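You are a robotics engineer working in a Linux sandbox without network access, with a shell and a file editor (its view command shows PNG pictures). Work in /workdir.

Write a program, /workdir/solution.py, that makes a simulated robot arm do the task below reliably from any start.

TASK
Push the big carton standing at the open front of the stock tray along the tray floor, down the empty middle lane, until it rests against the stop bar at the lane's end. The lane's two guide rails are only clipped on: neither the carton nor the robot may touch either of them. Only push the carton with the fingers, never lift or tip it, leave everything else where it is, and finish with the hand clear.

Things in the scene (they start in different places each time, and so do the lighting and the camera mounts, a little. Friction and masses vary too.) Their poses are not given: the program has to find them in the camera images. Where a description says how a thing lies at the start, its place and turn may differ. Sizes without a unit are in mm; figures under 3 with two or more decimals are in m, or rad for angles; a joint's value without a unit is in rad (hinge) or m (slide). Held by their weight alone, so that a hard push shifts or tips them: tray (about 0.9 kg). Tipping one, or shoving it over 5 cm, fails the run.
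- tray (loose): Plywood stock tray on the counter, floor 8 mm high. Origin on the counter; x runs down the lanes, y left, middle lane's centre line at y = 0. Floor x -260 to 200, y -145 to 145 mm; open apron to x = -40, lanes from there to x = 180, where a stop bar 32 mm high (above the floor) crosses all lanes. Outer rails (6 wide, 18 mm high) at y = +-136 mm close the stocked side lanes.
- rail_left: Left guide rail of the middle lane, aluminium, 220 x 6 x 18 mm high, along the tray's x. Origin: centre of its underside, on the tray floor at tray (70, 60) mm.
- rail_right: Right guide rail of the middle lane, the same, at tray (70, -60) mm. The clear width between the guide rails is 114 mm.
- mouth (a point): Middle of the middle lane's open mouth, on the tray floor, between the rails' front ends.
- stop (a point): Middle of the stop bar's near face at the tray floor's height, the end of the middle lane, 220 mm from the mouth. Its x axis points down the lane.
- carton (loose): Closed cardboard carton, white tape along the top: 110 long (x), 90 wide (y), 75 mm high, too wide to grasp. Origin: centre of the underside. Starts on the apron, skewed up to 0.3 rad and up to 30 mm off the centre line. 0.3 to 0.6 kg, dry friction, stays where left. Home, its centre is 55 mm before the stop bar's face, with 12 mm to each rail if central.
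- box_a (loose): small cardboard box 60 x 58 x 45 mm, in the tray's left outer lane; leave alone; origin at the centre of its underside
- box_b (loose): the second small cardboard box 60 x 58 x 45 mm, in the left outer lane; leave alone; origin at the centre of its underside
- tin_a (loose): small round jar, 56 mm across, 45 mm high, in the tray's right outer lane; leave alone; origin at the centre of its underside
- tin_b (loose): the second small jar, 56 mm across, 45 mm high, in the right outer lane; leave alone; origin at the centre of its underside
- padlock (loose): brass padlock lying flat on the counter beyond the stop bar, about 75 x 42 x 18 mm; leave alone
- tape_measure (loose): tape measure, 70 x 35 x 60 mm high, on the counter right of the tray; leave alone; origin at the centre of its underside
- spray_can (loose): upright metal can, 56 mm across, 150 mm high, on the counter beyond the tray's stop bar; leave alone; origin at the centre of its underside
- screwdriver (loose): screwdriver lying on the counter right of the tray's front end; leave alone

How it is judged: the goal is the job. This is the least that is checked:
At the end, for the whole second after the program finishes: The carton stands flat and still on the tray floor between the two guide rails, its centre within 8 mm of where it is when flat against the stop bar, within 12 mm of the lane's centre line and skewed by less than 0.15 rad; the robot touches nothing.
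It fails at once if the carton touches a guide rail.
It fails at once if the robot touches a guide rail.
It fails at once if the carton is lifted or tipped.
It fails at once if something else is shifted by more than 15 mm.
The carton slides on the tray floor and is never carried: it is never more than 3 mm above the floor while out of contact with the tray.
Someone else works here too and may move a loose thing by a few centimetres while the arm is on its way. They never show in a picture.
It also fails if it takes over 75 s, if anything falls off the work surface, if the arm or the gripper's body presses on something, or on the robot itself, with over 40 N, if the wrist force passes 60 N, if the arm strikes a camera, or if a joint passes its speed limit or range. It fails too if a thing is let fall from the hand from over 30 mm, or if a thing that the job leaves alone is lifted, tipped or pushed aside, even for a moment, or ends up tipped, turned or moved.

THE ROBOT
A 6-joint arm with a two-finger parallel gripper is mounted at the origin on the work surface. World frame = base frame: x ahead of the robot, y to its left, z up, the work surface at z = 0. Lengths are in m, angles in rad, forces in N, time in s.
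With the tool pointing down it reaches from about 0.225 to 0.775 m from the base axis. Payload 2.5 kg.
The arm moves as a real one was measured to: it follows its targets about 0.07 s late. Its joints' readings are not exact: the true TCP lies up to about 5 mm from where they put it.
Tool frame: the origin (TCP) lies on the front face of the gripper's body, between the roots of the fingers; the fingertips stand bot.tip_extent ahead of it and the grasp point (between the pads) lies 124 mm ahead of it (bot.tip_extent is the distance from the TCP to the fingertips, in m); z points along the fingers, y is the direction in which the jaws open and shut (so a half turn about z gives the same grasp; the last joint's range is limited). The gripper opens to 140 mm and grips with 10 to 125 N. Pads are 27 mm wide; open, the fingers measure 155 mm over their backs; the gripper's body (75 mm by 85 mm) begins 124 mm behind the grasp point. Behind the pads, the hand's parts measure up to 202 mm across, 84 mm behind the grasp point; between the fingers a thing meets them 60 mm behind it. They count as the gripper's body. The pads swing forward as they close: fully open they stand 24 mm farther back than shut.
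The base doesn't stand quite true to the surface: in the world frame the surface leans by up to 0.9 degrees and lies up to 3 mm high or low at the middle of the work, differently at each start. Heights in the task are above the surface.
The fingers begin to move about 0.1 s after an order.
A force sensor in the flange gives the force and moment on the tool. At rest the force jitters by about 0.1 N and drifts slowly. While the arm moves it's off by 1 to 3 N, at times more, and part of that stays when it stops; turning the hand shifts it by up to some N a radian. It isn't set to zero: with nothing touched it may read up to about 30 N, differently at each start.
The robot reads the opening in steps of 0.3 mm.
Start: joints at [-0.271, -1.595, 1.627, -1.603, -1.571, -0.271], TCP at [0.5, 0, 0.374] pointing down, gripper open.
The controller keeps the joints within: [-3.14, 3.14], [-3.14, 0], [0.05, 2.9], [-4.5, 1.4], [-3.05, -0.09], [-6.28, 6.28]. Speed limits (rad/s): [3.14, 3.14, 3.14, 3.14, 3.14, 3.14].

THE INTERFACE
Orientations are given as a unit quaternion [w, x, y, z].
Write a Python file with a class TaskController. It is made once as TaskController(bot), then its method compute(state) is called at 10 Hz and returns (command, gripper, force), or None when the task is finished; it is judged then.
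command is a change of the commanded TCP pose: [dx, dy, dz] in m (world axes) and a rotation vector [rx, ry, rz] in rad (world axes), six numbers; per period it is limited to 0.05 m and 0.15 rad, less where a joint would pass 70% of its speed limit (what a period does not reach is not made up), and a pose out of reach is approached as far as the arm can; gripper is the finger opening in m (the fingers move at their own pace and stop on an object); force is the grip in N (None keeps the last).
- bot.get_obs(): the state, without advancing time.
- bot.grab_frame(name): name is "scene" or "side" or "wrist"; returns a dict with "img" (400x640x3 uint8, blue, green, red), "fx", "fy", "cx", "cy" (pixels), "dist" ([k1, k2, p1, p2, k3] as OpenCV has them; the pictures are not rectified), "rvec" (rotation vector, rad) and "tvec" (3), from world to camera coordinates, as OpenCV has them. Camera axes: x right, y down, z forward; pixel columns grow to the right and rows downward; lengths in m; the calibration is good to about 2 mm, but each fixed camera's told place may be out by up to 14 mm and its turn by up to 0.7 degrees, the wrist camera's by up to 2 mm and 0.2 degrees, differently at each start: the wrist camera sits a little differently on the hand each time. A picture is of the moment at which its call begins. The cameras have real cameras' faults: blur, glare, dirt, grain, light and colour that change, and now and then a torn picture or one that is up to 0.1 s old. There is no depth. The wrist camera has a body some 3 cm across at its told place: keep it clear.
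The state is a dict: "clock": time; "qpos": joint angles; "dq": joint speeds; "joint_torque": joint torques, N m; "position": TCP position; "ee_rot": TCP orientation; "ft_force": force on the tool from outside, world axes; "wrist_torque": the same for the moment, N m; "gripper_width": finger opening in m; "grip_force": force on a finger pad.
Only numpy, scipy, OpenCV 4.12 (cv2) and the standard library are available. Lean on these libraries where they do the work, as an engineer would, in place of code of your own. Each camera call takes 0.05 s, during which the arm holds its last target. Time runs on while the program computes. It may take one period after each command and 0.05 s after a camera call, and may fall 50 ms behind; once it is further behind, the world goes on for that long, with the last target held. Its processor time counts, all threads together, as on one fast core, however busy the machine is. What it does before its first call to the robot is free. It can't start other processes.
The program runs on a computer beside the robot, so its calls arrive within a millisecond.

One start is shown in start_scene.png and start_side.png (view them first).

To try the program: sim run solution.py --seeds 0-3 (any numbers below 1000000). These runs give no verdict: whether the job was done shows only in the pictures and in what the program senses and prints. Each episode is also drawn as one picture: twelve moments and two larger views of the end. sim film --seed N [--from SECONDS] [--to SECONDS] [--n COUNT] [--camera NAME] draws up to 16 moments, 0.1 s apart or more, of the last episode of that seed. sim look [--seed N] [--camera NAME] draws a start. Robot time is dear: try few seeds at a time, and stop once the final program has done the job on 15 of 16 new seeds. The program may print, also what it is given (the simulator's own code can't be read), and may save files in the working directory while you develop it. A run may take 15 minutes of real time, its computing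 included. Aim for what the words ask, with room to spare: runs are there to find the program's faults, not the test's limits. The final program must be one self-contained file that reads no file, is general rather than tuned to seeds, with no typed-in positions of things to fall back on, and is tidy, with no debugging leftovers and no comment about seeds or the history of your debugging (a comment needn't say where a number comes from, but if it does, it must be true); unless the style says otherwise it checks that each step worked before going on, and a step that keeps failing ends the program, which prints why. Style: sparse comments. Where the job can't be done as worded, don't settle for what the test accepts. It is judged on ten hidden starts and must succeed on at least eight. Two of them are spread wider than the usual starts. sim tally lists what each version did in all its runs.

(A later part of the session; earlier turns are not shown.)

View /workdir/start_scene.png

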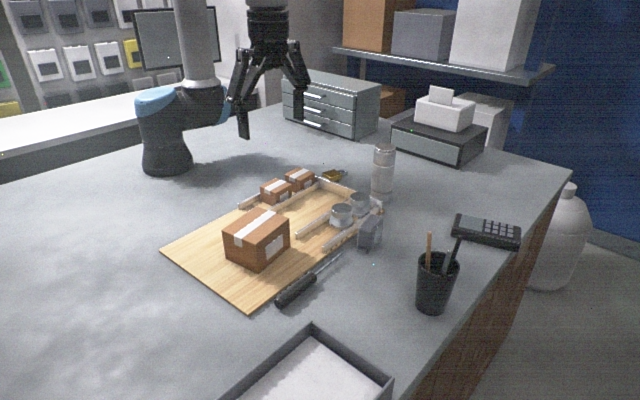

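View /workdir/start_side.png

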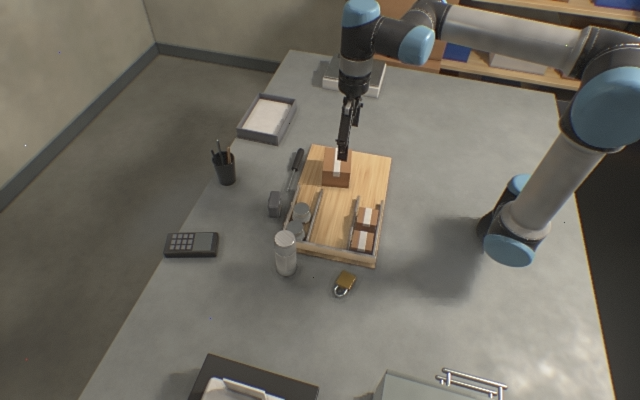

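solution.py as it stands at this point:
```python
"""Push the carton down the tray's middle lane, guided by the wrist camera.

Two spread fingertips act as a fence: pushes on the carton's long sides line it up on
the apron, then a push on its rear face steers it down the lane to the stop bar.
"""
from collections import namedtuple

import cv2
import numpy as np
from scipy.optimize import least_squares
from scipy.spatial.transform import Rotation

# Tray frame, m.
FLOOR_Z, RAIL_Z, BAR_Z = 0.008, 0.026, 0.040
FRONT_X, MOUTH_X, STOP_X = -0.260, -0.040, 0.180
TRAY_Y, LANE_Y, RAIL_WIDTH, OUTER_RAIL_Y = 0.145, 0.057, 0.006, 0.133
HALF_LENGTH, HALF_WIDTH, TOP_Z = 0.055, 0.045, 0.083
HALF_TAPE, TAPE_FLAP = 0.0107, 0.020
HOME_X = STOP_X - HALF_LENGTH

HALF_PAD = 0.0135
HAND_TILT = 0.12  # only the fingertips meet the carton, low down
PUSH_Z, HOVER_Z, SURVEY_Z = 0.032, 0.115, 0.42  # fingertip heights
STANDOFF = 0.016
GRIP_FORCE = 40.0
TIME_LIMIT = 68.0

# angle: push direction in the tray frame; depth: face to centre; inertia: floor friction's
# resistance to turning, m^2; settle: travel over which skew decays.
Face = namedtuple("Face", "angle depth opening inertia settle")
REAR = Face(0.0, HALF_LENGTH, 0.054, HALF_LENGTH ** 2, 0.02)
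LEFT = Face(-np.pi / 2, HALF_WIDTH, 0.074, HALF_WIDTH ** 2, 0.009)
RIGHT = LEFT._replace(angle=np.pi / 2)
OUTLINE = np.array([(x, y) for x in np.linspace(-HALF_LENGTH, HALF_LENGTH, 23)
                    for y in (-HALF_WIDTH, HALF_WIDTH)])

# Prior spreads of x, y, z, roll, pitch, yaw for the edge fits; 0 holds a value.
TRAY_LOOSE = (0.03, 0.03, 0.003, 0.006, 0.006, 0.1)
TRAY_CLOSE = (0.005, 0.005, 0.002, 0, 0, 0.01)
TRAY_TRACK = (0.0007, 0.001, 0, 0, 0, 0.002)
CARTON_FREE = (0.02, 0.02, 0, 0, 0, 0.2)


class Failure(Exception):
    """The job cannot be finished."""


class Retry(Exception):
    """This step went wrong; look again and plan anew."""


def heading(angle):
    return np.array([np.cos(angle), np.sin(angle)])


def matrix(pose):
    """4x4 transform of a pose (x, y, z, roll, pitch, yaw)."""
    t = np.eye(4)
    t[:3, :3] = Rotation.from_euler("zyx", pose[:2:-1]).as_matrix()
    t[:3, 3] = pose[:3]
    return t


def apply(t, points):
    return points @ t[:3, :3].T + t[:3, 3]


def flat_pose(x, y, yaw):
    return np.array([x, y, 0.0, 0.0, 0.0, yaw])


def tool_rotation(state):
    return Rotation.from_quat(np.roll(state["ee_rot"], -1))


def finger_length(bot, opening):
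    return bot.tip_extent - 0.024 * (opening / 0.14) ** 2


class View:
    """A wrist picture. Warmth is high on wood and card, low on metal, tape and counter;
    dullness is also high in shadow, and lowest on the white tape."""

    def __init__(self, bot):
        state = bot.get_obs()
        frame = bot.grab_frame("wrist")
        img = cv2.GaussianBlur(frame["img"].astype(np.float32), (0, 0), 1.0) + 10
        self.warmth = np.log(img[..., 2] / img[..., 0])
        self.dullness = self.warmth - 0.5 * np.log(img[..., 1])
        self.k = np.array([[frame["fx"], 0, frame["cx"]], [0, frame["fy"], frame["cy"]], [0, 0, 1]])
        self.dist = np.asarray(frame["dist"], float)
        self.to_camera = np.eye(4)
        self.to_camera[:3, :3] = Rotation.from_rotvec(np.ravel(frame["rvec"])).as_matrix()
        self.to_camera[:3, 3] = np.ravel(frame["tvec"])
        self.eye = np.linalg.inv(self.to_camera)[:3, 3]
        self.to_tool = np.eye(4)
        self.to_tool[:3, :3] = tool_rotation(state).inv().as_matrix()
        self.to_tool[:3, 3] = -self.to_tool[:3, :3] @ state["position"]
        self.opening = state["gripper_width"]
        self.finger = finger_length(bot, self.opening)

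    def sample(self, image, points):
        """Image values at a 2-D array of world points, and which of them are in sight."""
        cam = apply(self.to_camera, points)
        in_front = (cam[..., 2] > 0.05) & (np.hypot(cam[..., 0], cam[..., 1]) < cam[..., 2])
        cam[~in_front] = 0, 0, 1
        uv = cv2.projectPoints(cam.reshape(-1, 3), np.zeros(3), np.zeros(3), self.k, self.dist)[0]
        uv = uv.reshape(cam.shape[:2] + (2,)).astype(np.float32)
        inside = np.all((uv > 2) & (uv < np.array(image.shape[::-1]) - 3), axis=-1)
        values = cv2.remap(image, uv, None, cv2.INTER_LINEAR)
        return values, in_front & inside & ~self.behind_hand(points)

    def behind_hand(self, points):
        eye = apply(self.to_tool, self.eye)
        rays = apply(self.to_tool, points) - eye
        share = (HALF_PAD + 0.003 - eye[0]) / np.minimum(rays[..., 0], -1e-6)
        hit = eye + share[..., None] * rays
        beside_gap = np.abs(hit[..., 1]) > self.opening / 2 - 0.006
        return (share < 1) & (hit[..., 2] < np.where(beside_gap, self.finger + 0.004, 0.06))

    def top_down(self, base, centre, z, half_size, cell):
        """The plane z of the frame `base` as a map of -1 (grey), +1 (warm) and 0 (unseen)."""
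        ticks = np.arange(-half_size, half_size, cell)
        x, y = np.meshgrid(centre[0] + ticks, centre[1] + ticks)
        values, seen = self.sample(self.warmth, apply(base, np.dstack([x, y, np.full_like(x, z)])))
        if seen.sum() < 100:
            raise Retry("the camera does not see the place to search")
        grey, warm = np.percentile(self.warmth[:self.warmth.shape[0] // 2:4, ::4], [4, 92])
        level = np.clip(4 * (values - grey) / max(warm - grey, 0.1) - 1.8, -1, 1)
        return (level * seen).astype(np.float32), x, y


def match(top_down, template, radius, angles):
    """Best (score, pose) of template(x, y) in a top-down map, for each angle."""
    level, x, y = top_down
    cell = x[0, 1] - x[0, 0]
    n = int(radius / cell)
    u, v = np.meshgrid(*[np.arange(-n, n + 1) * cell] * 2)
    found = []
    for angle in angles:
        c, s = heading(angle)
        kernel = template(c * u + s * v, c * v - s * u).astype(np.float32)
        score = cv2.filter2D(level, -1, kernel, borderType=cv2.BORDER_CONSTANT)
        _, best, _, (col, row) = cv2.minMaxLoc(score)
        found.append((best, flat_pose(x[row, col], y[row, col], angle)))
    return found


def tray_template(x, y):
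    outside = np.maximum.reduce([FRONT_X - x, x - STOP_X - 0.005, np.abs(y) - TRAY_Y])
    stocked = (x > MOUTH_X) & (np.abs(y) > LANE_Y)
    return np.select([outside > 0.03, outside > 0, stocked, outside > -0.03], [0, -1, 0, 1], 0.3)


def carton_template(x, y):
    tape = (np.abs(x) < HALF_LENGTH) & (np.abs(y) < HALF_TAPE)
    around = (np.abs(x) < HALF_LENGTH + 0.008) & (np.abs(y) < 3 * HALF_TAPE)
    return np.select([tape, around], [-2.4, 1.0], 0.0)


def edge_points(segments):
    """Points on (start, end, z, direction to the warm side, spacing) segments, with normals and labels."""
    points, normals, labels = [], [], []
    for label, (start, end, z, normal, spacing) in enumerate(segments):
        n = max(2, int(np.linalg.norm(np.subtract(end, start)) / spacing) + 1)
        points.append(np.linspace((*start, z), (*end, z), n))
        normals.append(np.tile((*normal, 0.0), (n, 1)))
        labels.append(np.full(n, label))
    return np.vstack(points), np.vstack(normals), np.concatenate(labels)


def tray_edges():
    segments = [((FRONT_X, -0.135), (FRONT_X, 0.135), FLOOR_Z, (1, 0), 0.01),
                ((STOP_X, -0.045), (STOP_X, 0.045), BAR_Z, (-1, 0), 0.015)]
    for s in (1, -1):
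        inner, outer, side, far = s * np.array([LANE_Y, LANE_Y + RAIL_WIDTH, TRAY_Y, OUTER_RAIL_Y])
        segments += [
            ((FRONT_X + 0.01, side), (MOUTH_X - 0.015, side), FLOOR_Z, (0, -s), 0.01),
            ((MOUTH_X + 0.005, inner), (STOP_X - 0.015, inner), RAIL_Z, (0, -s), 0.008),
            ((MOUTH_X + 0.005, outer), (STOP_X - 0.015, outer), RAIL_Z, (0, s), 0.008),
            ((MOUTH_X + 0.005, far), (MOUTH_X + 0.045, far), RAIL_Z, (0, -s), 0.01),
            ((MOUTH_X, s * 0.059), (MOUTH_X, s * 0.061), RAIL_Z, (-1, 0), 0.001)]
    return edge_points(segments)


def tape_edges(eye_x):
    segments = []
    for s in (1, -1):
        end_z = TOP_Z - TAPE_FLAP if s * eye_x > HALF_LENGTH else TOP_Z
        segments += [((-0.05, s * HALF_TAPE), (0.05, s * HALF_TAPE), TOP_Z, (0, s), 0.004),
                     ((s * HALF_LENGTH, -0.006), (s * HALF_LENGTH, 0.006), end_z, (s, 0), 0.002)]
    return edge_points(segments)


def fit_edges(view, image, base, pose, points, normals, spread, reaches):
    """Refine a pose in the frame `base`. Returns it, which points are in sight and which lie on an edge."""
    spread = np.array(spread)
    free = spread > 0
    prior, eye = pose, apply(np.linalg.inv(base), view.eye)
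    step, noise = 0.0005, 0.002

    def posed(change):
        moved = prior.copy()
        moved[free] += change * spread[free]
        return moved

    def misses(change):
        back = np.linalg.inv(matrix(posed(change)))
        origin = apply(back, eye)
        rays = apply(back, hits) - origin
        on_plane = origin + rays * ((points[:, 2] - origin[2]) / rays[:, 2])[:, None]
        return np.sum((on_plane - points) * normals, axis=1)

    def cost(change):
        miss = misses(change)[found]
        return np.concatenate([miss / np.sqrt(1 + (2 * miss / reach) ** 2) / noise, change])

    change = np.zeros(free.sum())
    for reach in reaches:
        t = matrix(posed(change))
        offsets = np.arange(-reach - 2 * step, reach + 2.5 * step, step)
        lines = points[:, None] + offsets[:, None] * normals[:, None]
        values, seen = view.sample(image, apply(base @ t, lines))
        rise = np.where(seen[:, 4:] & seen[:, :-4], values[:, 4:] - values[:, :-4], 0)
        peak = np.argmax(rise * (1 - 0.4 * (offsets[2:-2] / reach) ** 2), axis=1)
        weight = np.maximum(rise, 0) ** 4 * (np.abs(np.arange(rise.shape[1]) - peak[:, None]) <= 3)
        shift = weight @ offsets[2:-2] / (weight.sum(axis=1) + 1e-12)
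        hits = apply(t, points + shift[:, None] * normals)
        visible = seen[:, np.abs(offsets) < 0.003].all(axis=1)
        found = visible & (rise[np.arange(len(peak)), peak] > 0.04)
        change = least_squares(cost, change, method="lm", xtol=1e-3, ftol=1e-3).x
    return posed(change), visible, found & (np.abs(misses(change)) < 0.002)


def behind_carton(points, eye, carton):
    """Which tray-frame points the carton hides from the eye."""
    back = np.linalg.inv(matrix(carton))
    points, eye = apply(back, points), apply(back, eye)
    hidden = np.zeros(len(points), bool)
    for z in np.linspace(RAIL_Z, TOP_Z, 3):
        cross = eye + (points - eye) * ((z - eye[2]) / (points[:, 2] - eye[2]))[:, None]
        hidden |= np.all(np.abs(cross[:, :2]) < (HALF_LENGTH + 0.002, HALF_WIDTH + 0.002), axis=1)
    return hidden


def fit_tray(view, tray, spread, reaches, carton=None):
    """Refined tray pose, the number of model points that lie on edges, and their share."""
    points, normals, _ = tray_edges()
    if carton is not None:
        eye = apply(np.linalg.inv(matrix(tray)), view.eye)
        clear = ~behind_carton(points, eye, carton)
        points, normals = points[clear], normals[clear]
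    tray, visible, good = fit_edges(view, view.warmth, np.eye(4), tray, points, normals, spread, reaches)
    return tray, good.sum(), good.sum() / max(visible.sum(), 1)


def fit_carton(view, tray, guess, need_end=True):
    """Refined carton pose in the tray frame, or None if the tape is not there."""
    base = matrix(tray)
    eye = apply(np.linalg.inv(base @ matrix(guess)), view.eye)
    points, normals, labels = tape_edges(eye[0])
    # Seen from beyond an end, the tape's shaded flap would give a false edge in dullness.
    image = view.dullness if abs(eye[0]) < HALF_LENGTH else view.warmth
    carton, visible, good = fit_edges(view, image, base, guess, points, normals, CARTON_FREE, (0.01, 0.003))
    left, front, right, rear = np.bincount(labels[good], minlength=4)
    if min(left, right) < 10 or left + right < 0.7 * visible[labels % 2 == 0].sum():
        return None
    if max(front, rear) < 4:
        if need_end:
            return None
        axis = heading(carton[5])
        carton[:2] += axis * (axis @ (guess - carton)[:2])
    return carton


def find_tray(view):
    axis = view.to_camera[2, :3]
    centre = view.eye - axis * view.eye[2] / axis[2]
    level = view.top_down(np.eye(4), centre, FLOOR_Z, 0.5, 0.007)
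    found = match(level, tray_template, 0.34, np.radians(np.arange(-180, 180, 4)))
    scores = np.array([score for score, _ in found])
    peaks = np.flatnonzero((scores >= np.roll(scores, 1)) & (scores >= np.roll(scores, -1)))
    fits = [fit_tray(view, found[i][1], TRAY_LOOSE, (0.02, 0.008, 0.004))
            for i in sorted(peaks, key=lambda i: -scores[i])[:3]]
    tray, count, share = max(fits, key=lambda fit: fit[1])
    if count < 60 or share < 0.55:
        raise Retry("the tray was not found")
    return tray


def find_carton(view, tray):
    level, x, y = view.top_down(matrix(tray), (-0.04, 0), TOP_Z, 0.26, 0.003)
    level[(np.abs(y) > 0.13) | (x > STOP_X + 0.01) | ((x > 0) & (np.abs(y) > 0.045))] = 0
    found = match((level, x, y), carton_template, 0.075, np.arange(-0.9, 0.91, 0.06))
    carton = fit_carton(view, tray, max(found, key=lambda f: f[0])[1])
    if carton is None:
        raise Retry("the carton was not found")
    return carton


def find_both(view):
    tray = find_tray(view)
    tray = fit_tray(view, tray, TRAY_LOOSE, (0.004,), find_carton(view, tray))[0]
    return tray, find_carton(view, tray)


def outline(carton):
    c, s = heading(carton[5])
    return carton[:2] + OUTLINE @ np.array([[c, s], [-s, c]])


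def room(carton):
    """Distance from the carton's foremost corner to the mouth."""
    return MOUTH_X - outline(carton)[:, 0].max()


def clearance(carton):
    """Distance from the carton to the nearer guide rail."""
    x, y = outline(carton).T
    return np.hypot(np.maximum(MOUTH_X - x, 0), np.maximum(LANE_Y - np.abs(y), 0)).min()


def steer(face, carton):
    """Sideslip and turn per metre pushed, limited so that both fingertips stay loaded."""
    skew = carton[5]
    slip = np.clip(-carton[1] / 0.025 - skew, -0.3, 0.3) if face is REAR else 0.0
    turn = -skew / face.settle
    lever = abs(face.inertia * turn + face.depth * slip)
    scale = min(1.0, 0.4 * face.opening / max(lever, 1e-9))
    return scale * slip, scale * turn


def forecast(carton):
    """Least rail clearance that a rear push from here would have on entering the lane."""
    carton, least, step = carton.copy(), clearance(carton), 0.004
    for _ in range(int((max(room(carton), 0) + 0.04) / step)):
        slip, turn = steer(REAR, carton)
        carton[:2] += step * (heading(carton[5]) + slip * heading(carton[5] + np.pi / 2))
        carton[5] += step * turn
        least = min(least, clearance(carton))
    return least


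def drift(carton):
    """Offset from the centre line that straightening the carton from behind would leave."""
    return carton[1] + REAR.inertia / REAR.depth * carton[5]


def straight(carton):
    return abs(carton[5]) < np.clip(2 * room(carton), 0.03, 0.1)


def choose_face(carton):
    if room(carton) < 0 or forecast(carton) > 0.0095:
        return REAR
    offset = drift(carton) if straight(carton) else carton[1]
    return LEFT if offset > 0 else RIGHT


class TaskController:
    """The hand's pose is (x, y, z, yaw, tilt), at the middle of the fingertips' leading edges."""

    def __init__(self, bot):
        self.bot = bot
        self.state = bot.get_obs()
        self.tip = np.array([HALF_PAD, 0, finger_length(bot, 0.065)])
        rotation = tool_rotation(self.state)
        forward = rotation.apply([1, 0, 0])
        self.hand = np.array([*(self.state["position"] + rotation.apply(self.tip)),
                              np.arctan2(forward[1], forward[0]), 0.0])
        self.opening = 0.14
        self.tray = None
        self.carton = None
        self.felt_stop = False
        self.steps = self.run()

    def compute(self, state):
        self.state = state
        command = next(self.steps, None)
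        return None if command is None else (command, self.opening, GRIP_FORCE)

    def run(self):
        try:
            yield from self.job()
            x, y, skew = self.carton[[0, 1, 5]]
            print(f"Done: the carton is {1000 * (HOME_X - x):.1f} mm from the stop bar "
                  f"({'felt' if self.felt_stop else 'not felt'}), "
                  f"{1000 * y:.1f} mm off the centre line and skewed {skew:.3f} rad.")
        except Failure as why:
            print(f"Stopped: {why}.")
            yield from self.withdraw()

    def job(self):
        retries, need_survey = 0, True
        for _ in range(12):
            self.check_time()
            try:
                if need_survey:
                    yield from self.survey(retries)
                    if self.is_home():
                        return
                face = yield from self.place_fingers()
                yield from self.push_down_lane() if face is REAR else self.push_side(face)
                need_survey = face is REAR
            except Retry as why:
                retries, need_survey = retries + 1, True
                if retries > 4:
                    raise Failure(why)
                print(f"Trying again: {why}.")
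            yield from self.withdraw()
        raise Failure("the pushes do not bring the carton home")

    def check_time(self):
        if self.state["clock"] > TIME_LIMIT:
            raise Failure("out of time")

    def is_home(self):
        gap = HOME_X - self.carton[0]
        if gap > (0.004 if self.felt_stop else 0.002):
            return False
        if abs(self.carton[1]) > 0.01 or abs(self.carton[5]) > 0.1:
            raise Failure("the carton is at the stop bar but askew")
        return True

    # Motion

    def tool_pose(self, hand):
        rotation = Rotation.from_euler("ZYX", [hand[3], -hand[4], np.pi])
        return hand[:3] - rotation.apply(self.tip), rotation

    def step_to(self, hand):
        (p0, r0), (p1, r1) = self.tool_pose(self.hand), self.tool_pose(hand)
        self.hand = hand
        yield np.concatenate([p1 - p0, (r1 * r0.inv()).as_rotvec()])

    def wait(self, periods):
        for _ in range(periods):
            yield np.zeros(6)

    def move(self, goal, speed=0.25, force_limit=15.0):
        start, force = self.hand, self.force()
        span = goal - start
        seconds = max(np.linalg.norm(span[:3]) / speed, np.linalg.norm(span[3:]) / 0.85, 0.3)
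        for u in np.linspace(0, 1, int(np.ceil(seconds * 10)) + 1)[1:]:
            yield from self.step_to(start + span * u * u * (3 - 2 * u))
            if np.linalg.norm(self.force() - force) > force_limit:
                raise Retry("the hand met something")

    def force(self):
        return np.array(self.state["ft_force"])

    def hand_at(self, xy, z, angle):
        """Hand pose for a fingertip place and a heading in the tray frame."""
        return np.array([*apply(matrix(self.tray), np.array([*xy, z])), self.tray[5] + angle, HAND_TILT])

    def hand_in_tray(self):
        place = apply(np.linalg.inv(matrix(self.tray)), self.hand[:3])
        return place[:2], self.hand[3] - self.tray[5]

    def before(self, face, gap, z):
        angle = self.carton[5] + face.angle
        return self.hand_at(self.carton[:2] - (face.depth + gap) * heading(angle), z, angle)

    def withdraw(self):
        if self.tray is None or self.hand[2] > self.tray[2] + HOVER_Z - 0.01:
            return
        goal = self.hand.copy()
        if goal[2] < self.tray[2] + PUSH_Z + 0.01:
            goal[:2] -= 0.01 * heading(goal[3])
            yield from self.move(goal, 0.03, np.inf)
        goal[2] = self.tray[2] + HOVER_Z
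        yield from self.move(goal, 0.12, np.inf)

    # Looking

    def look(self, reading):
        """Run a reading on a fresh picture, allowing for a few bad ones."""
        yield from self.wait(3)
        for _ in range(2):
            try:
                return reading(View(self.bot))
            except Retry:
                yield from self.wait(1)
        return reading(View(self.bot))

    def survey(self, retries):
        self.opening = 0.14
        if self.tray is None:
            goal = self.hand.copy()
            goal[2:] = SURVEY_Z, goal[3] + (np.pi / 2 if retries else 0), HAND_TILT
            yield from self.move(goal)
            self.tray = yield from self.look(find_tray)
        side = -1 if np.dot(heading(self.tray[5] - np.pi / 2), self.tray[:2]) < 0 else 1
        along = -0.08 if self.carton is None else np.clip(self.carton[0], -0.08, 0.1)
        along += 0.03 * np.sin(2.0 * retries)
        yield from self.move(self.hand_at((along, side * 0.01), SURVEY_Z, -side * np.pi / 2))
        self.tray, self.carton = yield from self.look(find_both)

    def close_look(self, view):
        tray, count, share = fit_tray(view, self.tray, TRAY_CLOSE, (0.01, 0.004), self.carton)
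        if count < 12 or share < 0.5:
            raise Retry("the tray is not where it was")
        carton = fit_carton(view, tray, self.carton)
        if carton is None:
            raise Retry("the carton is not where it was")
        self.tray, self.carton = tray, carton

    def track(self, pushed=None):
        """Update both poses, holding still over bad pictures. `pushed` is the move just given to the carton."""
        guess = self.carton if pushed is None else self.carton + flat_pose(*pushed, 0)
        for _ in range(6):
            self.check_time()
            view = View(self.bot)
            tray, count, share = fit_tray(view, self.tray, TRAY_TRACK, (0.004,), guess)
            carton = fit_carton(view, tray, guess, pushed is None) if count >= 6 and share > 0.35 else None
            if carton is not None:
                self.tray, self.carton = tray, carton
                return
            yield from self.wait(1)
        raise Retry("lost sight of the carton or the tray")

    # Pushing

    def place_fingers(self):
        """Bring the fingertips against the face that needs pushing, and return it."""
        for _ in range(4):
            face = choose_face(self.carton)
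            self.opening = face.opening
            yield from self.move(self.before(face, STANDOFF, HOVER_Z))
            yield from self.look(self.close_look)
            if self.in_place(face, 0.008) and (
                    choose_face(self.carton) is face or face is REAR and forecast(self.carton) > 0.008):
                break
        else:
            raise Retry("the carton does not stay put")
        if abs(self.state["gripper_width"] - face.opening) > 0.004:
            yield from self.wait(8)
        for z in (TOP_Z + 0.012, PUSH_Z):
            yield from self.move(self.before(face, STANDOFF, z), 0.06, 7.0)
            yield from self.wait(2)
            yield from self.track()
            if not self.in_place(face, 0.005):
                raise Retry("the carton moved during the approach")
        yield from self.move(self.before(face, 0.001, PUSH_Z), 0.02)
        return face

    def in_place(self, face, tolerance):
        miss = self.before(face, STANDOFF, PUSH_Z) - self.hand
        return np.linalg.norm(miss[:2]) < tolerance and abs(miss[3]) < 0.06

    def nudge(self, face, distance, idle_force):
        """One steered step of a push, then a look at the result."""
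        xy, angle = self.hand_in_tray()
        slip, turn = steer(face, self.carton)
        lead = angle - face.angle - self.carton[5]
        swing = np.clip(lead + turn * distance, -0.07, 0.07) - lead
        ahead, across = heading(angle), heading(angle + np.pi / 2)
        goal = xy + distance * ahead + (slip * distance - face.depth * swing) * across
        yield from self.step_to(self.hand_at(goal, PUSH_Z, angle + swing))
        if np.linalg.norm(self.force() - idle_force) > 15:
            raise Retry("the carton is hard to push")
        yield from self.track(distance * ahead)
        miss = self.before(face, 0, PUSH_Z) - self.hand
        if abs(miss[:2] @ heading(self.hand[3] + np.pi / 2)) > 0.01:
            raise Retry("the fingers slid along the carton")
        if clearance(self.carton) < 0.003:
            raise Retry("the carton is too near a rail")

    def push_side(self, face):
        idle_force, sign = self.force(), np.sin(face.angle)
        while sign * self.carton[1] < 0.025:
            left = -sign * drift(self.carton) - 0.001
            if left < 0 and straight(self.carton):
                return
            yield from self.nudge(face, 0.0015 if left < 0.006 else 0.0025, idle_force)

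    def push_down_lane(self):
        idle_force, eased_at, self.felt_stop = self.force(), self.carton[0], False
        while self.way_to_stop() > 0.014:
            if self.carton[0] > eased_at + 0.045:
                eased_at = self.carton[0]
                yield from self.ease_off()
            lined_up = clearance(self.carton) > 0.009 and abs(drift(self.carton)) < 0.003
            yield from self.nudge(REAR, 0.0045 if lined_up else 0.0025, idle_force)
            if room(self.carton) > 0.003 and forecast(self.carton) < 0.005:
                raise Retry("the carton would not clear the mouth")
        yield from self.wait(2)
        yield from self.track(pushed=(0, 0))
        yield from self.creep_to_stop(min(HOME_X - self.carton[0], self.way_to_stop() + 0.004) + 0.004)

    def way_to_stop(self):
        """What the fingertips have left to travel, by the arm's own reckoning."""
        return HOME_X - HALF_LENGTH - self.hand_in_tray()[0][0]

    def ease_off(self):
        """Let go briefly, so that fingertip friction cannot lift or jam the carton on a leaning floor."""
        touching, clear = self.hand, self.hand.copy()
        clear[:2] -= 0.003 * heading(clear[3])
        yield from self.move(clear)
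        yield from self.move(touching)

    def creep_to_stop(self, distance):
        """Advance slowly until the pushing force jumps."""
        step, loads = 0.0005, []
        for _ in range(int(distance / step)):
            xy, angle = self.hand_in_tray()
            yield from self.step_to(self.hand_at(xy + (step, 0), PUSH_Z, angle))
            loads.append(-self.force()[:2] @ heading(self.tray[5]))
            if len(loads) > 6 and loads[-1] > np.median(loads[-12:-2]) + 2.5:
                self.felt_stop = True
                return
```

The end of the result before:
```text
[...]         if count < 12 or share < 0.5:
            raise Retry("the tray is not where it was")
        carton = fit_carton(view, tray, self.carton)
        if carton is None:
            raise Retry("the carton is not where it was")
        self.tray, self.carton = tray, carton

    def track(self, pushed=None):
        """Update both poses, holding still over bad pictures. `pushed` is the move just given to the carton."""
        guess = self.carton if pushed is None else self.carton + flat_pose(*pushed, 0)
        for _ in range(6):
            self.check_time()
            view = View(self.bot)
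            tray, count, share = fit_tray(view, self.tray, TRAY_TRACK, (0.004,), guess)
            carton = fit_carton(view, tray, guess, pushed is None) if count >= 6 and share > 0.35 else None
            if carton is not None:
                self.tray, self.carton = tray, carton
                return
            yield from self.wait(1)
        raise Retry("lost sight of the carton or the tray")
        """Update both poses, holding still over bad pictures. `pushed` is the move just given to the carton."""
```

```bash
cd /workdir; python3 - <<'E'
s=open('solution.py').read()
def rep(a,b):
    global s
    assert s.count(a)==1,a
    s=s.replace(a,b)
rep('''        return np.array(self.state["ft_force"])
''','''        """In tool axes, in which the sensor's offset changes least."""
        return tool_rotation(self.state).inv().apply(self.state["ft_force"])
''')
rep("- force) > force_limit:","- force) > force_limit + 5 * abs(span[3]):")
rep("-self.force()[:2] @ heading(self.tray[5])","-self.force()[0]")
rep("TRAY_CLOSE = (0.005, 0.005,","TRAY_CLOSE = (0.008, 0.008,")
rep("TRAY_CLOSE, (0.01, 0.004)","TRAY_CLOSE, (0.016, 0.008, 0.004)")
rep("CARTON_FREE, (0.01, 0.003)","CARTON_FREE, (0.014, 0.003)")
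rep("self.way_to_stop() + 0.004) + 0.004)","self.way_to_stop() + 0.004) + 0.006)")
rep('''        self.felt_stop = False
        self.steps''','''        self.tray_unseen = 0
        self.felt_stop = False
        self.steps''')
rep('''            raise Retry("the carton is not where it was")
        self.tray, self.carton = tray, carton
''','''            raise Retry("the carton is not where it was")
        self.tray, self.carton, self.tray_unseen = tray, carton, 0
''')
rep('''"""Update both poses, holding still over bad pictures. `pushed` is the move just given to the carton."""''','''"""Update both poses, holding still over bad pictures. `pushed` is the carton's expected move."""''')
rep('''            carton = fit_carton(view, tray, guess, pushed is None) if count >= 6 and share > 0.35 else None
            if carton is not None:
                self.tray, self.carton = tray, carton
                return
            yield from self.wait(1)
        raise Retry("lost sight of the carton or the tray")
''','''            if count >= 6 and share > 0.35:
                self.tray, self.tray_unseen = tray, 0
            else:
                self.tray_unseen += 1
            if self.tray_unseen > 20:
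                raise Retry("lost sight of the tray")
            carton = fit_carton(view, self.tray, guess, pushed is None)
            if carton is not None:
                self.carton = carton
                return
            yield from self.wait(1)
        raise Retry("lost sight of the carton")
''')
open('solution.py','w').write(s)
E
sed -n '/# Pushing/,$p' solution.py; sim run solution.py --seeds 100-107
```

```text
    # Pushing

    def place_fingers(self):
        """Bring the fingertips against the face that needs pushing, and return it."""
        for _ in range(4):
            face = choose_face(self.carton)
            self.opening = face.opening
            yield from self.move(self.before(face, STANDOFF, HOVER_Z))
            yield from self.look(self.close_look)
            if self.in_place(face, 0.008) and (
                    choose_face(self.carton) is face or face is REAR and forecast(self.carton) > 0.008):
                break
        else:
            raise Retry("the carton does not stay put")
        if abs(self.state["gripper_width"] - face.opening) > 0.004:
            yield from self.wait(8)
        for z in (TOP_Z + 0.012, PUSH_Z):
            yield from self.move(self.before(face, STANDOFF, z), 0.06, 7.0)
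            yield from self.wait(2)
            yield from self.track()
            if not self.in_place(face, 0.005):
                raise Retry("the carton moved during the approach")
        yield from self.move(self.before(face, 0.001, PUSH_Z), 0.02)
        return face

    def in_place(self, face, tolerance):
        miss = self.before(face, STANDOFF, PUSH_Z) - self.hand
        return np.linalg.norm(miss[:2]) < tolerance and abs(miss[3]) < 0.06

    def nudge(self, face, distance, idle_force):
        """One steered step of a push, then a look at the result."""
        xy, angle = self.hand_in_tray()
        slip, turn = steer(face, self.carton)
        lead = angle - face.angle - self.carton[5]
        swing = np.clip(lead + turn * distance, -0.07, 0.07) - lead
        ahead, across = heading(angle), heading(angle + np.pi / 2)
        goal = xy + distance * ahead + (slip * distance - face.depth * swing) * across
        yield from self.step_to(self.hand_at(goal, PUSH_Z, angle + swing))
        if np.linalg.norm(self.force() - idle_force) > 15:
            raise Retry("the carton is hard to push")
        yield from self.track(distance * ahead)
        miss = self.before(face, 0, PUSH_Z) - self.hand
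        if abs(miss[:2] @ heading(self.hand[3] + np.pi / 2)) > 0.01:
            raise Retry("the fingers slid along the carton")
        if clearance(self.carton) < 0.003:
            raise Retry("the carton is too near a rail")

    def push_side(self, face):
        idle_force, sign = self.force(), np.sin(face.angle)
        while sign * self.carton[1] < 0.025:
            left = -sign * drift(self.carton) - 0.001
            if left < 0 and straight(self.carton):
                return
            yield from self.nudge(face, 0.0015 if left < 0.006 else 0.0025, idle_force)

    def push_down_lane(self):
        idle_force, eased_at, self.felt_stop = self.force(), self.carton[0], False
        while self.way_to_stop() > 0.014:
            if self.carton[0] > eased_at + 0.045:
                eased_at = self.carton[0]
                yield from self.ease_off()
            lined_up = clearance(self.carton) > 0.009 and abs(drift(self.carton)) < 0.003
            yield from self.nudge(REAR, 0.0045 if lined_up else 0.0025, idle_force)
            if room(self.carton) > 0.003 and forecast(self.carton) < 0.005:
                raise Retry("the carton would not clear the mouth")
        yield from self.wait(2)
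        yield from self.track(pushed=(0, 0))
        yield from self.creep_to_stop(min(HOME_X - self.carton[0], self.way_to_stop() + 0.004) + 0.006)

    def way_to_stop(self):
        """What the fingertips have left to travel, by the arm's own reckoning."""
        return HOME_X - HALF_LENGTH - self.hand_in_tray()[0][0]

    def ease_off(self):
        """Let go briefly, so that fingertip friction cannot lift or jam the carton on a leaning floor."""
        touching, clear = self.hand, self.hand.copy()
        clear[:2] -= 0.003 * heading(clear[3])
        yield from self.move(clear)
        yield from self.move(touching)

    def creep_to_stop(self, distance):
        """Advance slowly until the pushing force jumps."""
        step, loads = 0.0005, []
        for _ in range(int(distance / step)):
            xy, angle = self.hand_in_tray()
            yield from self.step_to(self.hand_at(xy + (step, 0), PUSH_Z, angle))
            loads.append(-self.force()[0])
            if len(loads) > 6 and loads[-1] > np.median(loads[-12:-2]) + 2.5:
                self.felt_stop = True
                return
seed 100: ran (41.4 s, 0.7 s of it while the program computed)
  peaks (forces smoothed over 0.04 s; joint_speed as a share of its limit): {'wrist_N': 7.08, 'joint_speed': 0.44}
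  printed:
    Done: the carton is 0.8 mm from the stop bar (felt), -0.4 mm off the centre line and skewed -0.005 rad.
seed 101: ran (34.93 s, 0.68 s of it while the program computed)
  peaks (forces smoothed over 0.04 s; joint_speed as a share of its limit): {'wrist_N': 4.27, 'joint_speed': 0.44}
  printed:
    Done: the carton is -0.7 mm from the stop bar (felt), 0.2 mm off the centre line and skewed -0.003 rad.
seed 102: ran (25.42 s, 0.72 s of it while the program computed)
  peaks (forces smoothed over 0.04 s; joint_speed as a share of its limit): {'wrist_N': 7.62, 'joint_speed': 0.48}
  printed:
    Done: the carton is 0.7 mm from the stop bar (felt), -0.5 mm off the centre line and skewed -0.003 rad.
seed 103: ran (36.07 s, 0.72 s of it while the program computed)
  peaks (forces smoothed over 0.04 s; joint_speed as a share of its limit): {'wrist_N': 6.16, 'joint_speed': 0.42}
  printed:
    Done: the carton is 1.0 mm from the stop bar (felt), -0.1 mm off the centre line and skewed -0.003 rad.
seed 104: ran (29.67 s, 0.78 s of it while the program computed)
  peaks (forces smoothed over 0.04 s; joint_speed as a share of its limit): {'wrist_N': 7.57, 'joint_speed': 0.46}
  printed:
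    Done: the carton is -1.4 mm from the stop bar (felt), 0.1 mm off the centre line and skewed -0.002 rad.
seed 105: ran (35.9 s, 0.75 s of it while the program computed)
  peaks (forces smoothed over 0.04 s; joint_speed as a share of its limit): {'wrist_N': 5.87, 'joint_speed': 0.44}
  printed:
    Done: the carton is -1.4 mm from the stop bar (felt), 0.2 mm off the centre line and skewed -0.005 rad.
seed 106: ran (34.9 s, 0.8 s of it while the program computed)
  peaks (forces smoothed over 0.04 s; joint_speed as a share of its limit): {'wrist_N': 9.66, 'joint_speed': 0.44}
  printed:
    Done: the carton is -1.8 mm from the stop bar (felt), 0.0 mm off the centre line and skewed -0.003 rad.
seed 107: ran (37.23 s, 0.73 s of it while the program computed)
  peaks (forces smoothed over 0.04 s; joint_speed as a share of its limit): {'wrist_N': 4.81, 'joint_speed': 0.44}
  printed:
    Done: the carton is -0.5 mm from the stop bar (felt), -0.2 mm off the centre line and skewed -0.007 rad.
seed 100 drawn, picture: /workdir/pics/film_31_100.png
seed 101 drawn, picture: /workdir/pics/film_31_101.png
seed 102 drawn, picture: /workdir/pics/film_31_102.png
seed 103 drawn, picture: /workdir/pics/film_31_103.png
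seed 104 drawn, picture: /workdir/pics/film_31_104.png
seed 105 drawn, picture: /workdir/pics/film_31_105.png
seed 106 drawn, picture: /workdir/pics/film_31_106.png
seed 107 drawn, picture: /workdir/pics/film_31_107.png
8 run
```

```bash
cd /workdir; sim run solution.py --seeds 108-115; python3 -c "
import cv2,numpy as np,glob
for k,rg in enumerate((range(100,108),range(108,116))):
  I=[cv2.imread(sorted(glob.glob(f'pics/film_*_{s}.png'))[-1]) for s in rg]
  I=[np.hstack([i[675:,:600],i[775:1025,720:1020].repeat(2,0)[:450][:, :300]*0+cv2.resize(cv2.copyMakeBorder(i[0:225,0:300],0,0,0,0,0),(300,450))*0+np.vstack([i[0:225,0:300],i[450:675,900:1200]])]) for i in I]
  cv2.imwrite(f'm{k}.png',np.vstack([np.hstack(I[j:j+2]) for j in range(0,8,2)]))
"
```

View /workdir/m0.png

View /workdir/m1.png

```text
seed 108: ran (37.43 s, 0.72 s of it while the program computed)
  peaks (forces smoothed over 0.04 s; joint_speed as a share of its limit): {'wrist_N': 8.14, 'joint_speed': 0.45}
  printed:
    Done: the carton is -0.4 mm from the stop bar (felt), 0.1 mm off the centre line and skewed -0.001 rad.
seed 109: ran (35.0 s, 0.7 s of it while the program computed)
  peaks (forces smoothed over 0.04 s; joint_speed as a share of its limit): {'wrist_N': 4.75, 'joint_speed': 0.45}
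  printed:
    Done: the carton is -0.9 mm from the stop bar (felt), 1.2 mm off the centre line and skewed -0.000 rad.
seed 110: ran (34.34 s, 0.69 s of it while the program computed)
  peaks (forces smoothed over 0.04 s; joint_speed as a share of its limit): {'wrist_N': 7.94, 'joint_speed': 0.44}
  printed:
    Done: the carton is -1.5 mm from the stop bar (felt), -0.3 mm off the centre line and skewed -0.002 rad.
seed 111: ran (36.36 s, 0.66 s of it while the program computed)
  peaks (forces smoothed over 0.04 s; joint_speed as a share of its limit): {'wrist_N': 4.63, 'joint_speed': 0.44}
  printed:
    Done: the carton is -0.3 mm from the stop bar (felt), -0.2 mm off the centre line and skewed -0.004 rad.
seed 112: ran (27.27 s, 0.68 s of it while the program computed)
  peaks (forces smoothed over 0.04 s; joint_speed as a share of its limit): {'wrist_N': 9.84, 'joint_speed': 0.54}
  printed:
    Done: the carton is 1.2 mm from the stop bar (felt), -0.5 mm off the centre line and skewed -0.001 rad.
seed 113: ran (33.96 s, 0.66 s of it while the program computed)
  peaks (forces smoothed over 0.04 s; joint_speed as a share of its limit): {'wrist_N': 4.89, 'joint_speed': 0.44}
  printed:
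    Done: the carton is 0.4 mm from the stop bar (felt), -1.7 mm off the centre line and skewed -0.006 rad.
seed 114: ran (27.54 s, 0.74 s of it while the program computed)
  peaks (forces smoothed over 0.04 s; joint_speed as a share of its limit): {'wrist_N': 4.73, 'joint_speed': 0.46}
  printed:
    Done: the carton is 0.7 mm from the stop bar (felt), 1.2 mm off the centre line and skewed -0.001 rad.
seed 115: ran (37.08 s, 0.73 s of it while the program computed)
  peaks (forces smoothed over 0.04 s; joint_speed as a share of its limit): {'wrist_N': 4.15, 'joint_speed': 0.43}
  printed:
    Done: the carton is -0.9 mm from the stop bar (felt), 2.4 mm off the centre line and skewed 0.003 rad.
seed 108 drawn, picture: /workdir/pics/film_39_108.png
seed 109 drawn, picture: /workdir/pics/film_39_109.png
seed 110 drawn, picture: /workdir/pics/film_39_110.png
seed 111 drawn, picture: /workdir/pics/film_39_111.png
seed 112 drawn, picture: /workdir/pics/film_39_112.png
seed 113 drawn, picture: /workdir/pics/film_39_113.png
seed 114 drawn, picture: /workdir/pics/film_39_114.png
seed 115 drawn, picture: /workdir/pics/film_39_115.png
8 run
```

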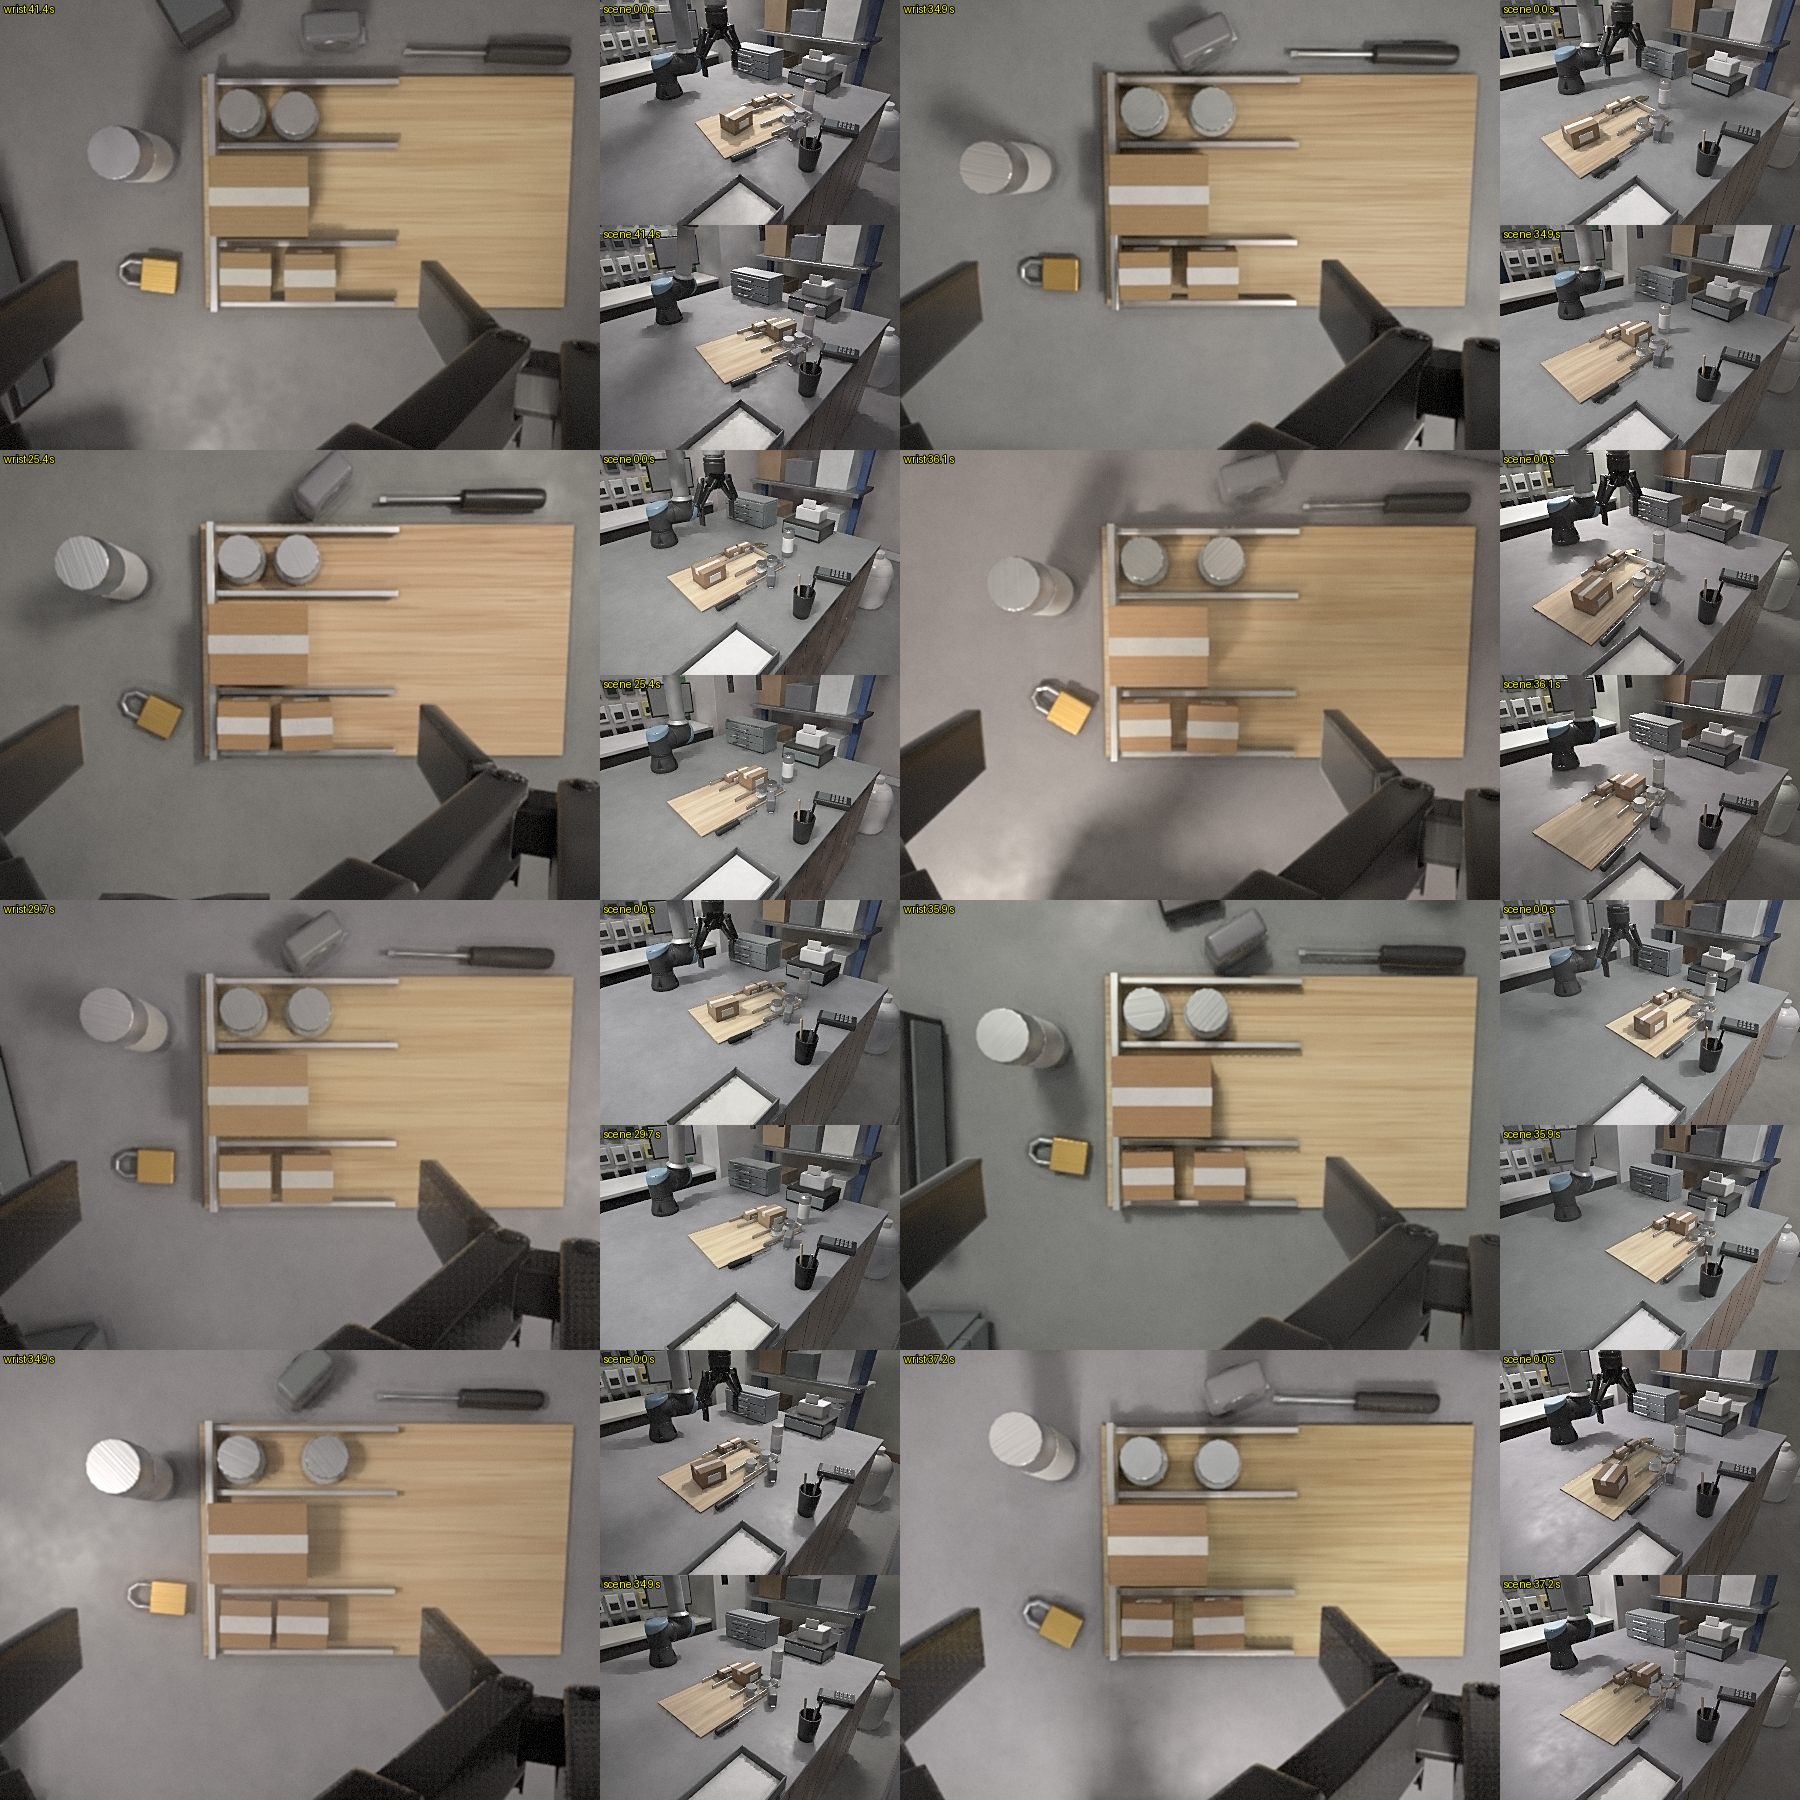

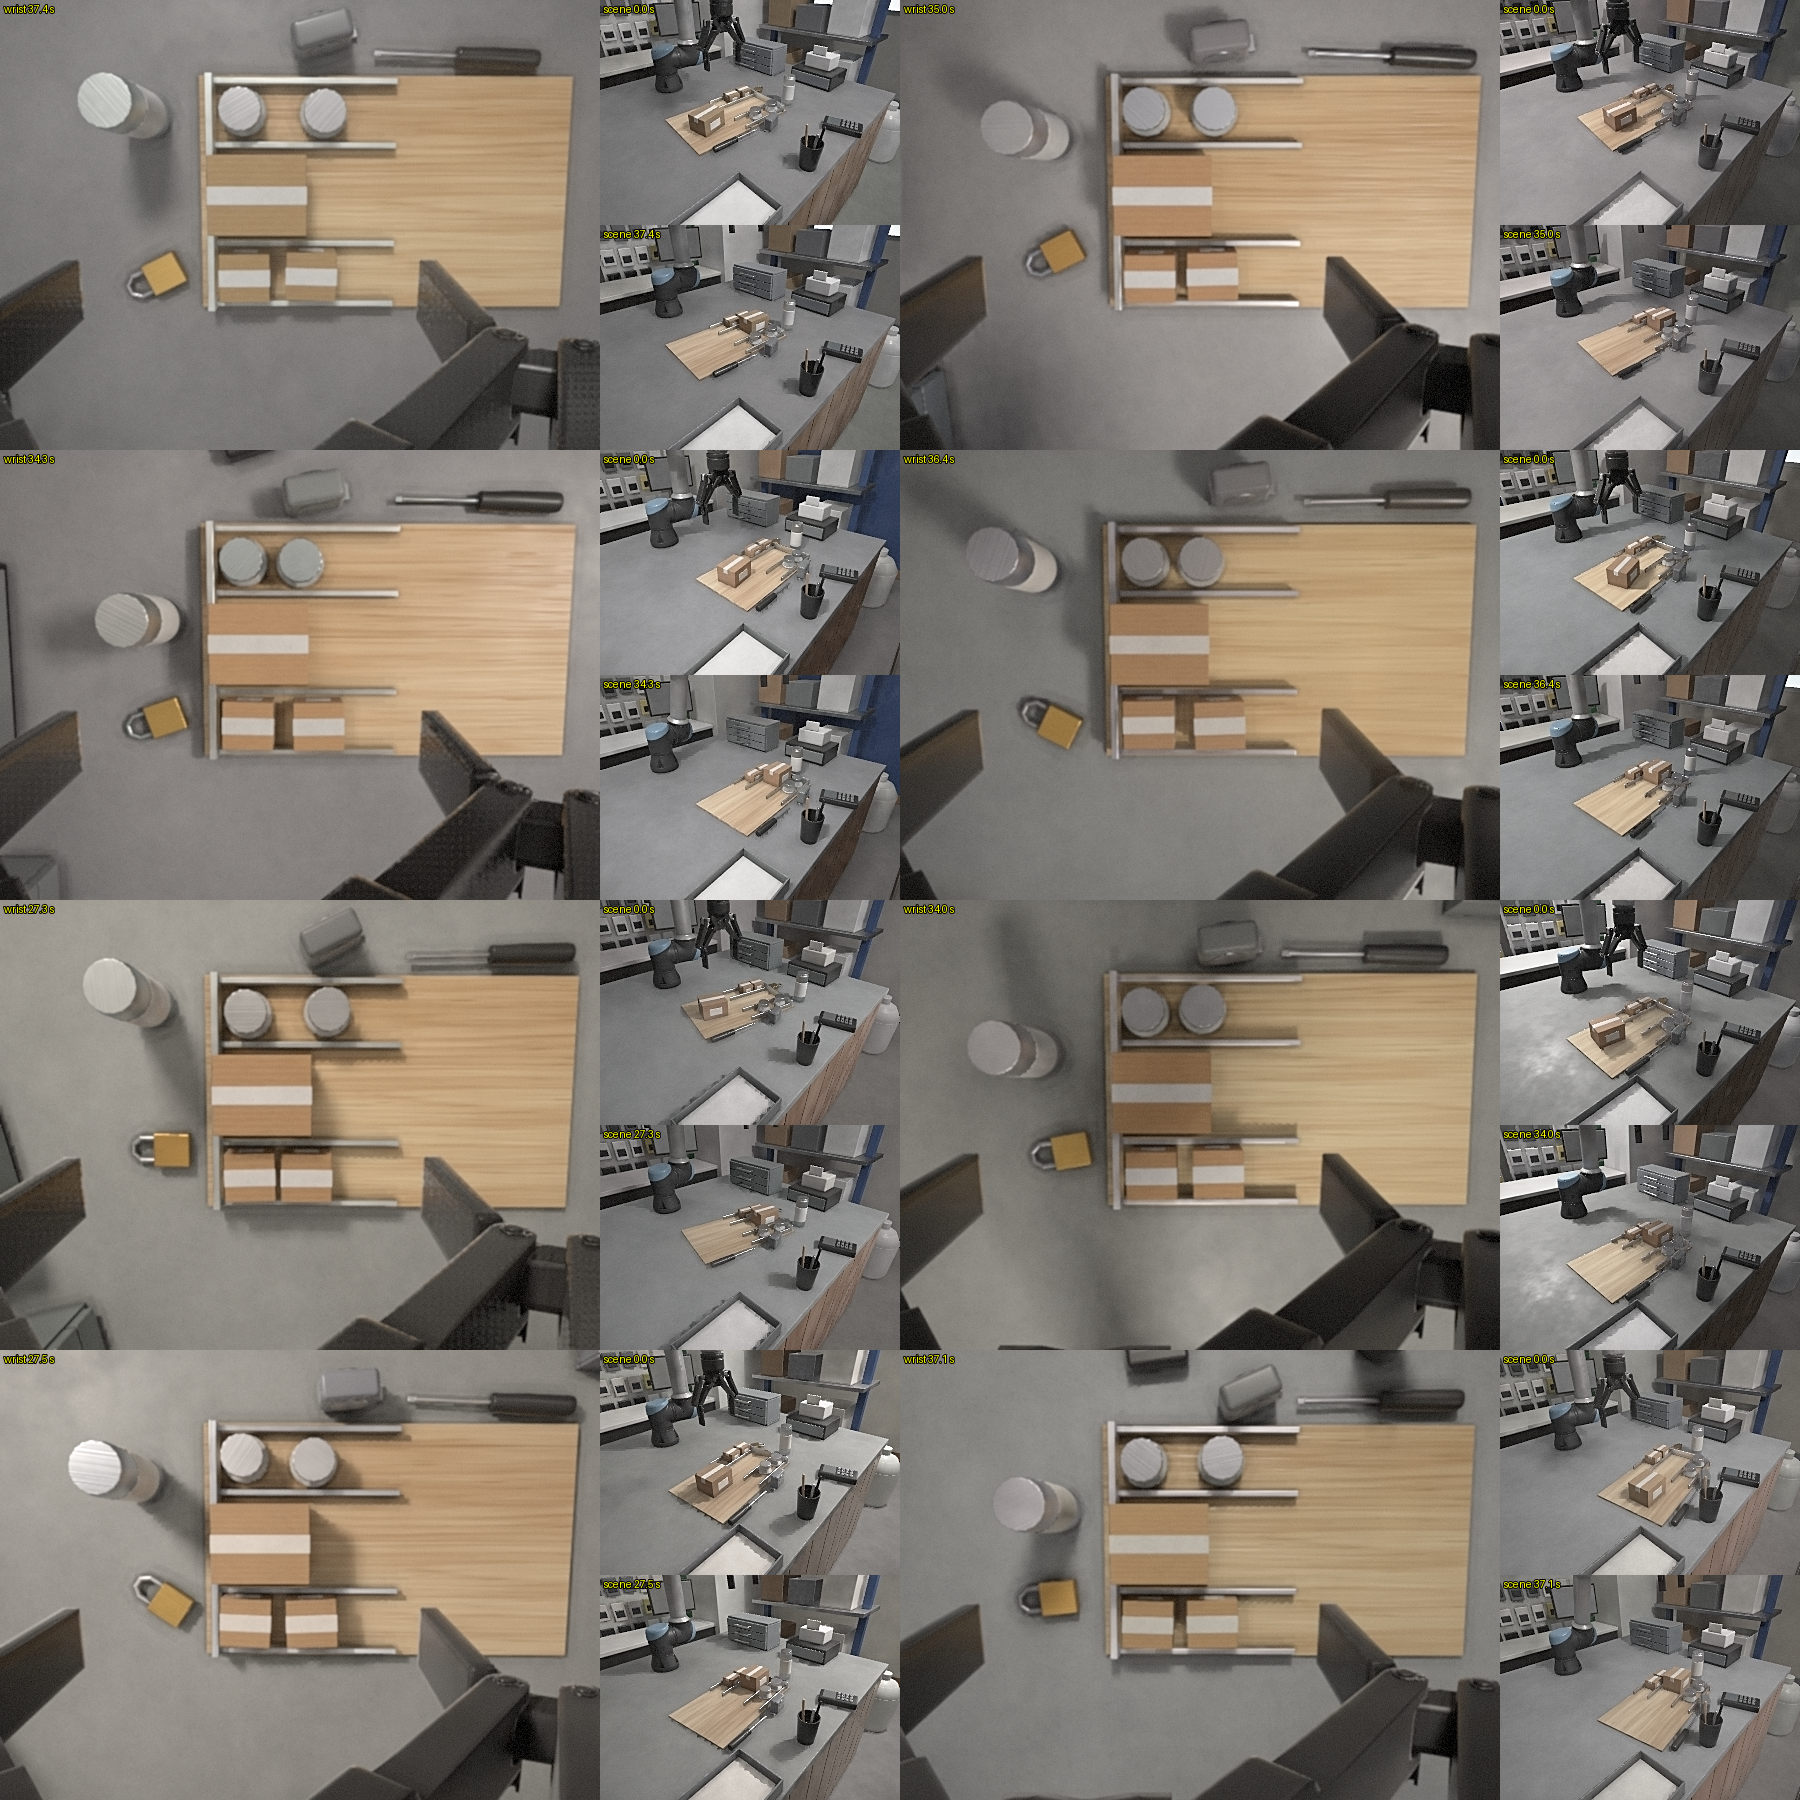

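```bash
cd /workdir; rm -rf data dev.py tail.py inj.py explore.py t[0-9]*.py v1.py m[0-2].png __pycache__; sim tally; ls; grep -n "#" solution.py; python3 -m pyflakes solution.py 2>&1 | head
```

```text
version 1, explore.py: 6 runs, on seeds 0-5; peak wrist force 2 N, highest fall 0 mm, largest shift of a thing to be left alone 0 mm
version 2, dev.py: 2 runs, on seeds 0-1; peak wrist force 10 N, highest fall 0 mm, largest shift of a thing to be left alone 0 mm
version 3, dev.py: 6 runs, on seeds 2-7; peak wrist force 9 N, highest fall 0 mm, largest shift of a thing to be left alone 0 mm
version 4, dev.py: 8 runs, on seeds 2,8-14; peak wrist force 8 N, highest fall 0 mm, largest shift of a thing to be left alone 0 mm
version 5, dev.py: 1 runs, on seeds 15; peak wrist force 7 N, highest fall 0 mm, largest shift of a thing to be left alone 0 mm
version 6, solution.py as it stands: 16 runs, on seeds 100-115; peak wrist force 10 N, highest fall 0 mm, largest shift of a thing to be left alone 0 mm
pics
solution.py
start_scene.png
start_side.png
13:# Tray frame, m.
22:HAND_TILT = 0.12  # only the fingertips meet the carton, low down
23:PUSH_Z, HOVER_Z, SURVEY_Z = 0.032, 0.115, 0.42  # fingertip heights
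28:# angle: push direction in the tray frame; depth: face to centre; inertia: floor friction's
29:# resistance to turning, m^2; settle: travel over which skew decays.
37:# Prior spreads of x, y, z, roll, pitch, yaw for the edge fits; 0 holds a value.
262:    # Seen from beyond an end, the tape's shaded flap would give a false edge in dullness.
426:    # Motion
476:    # Looking
530:    # Pushing
```

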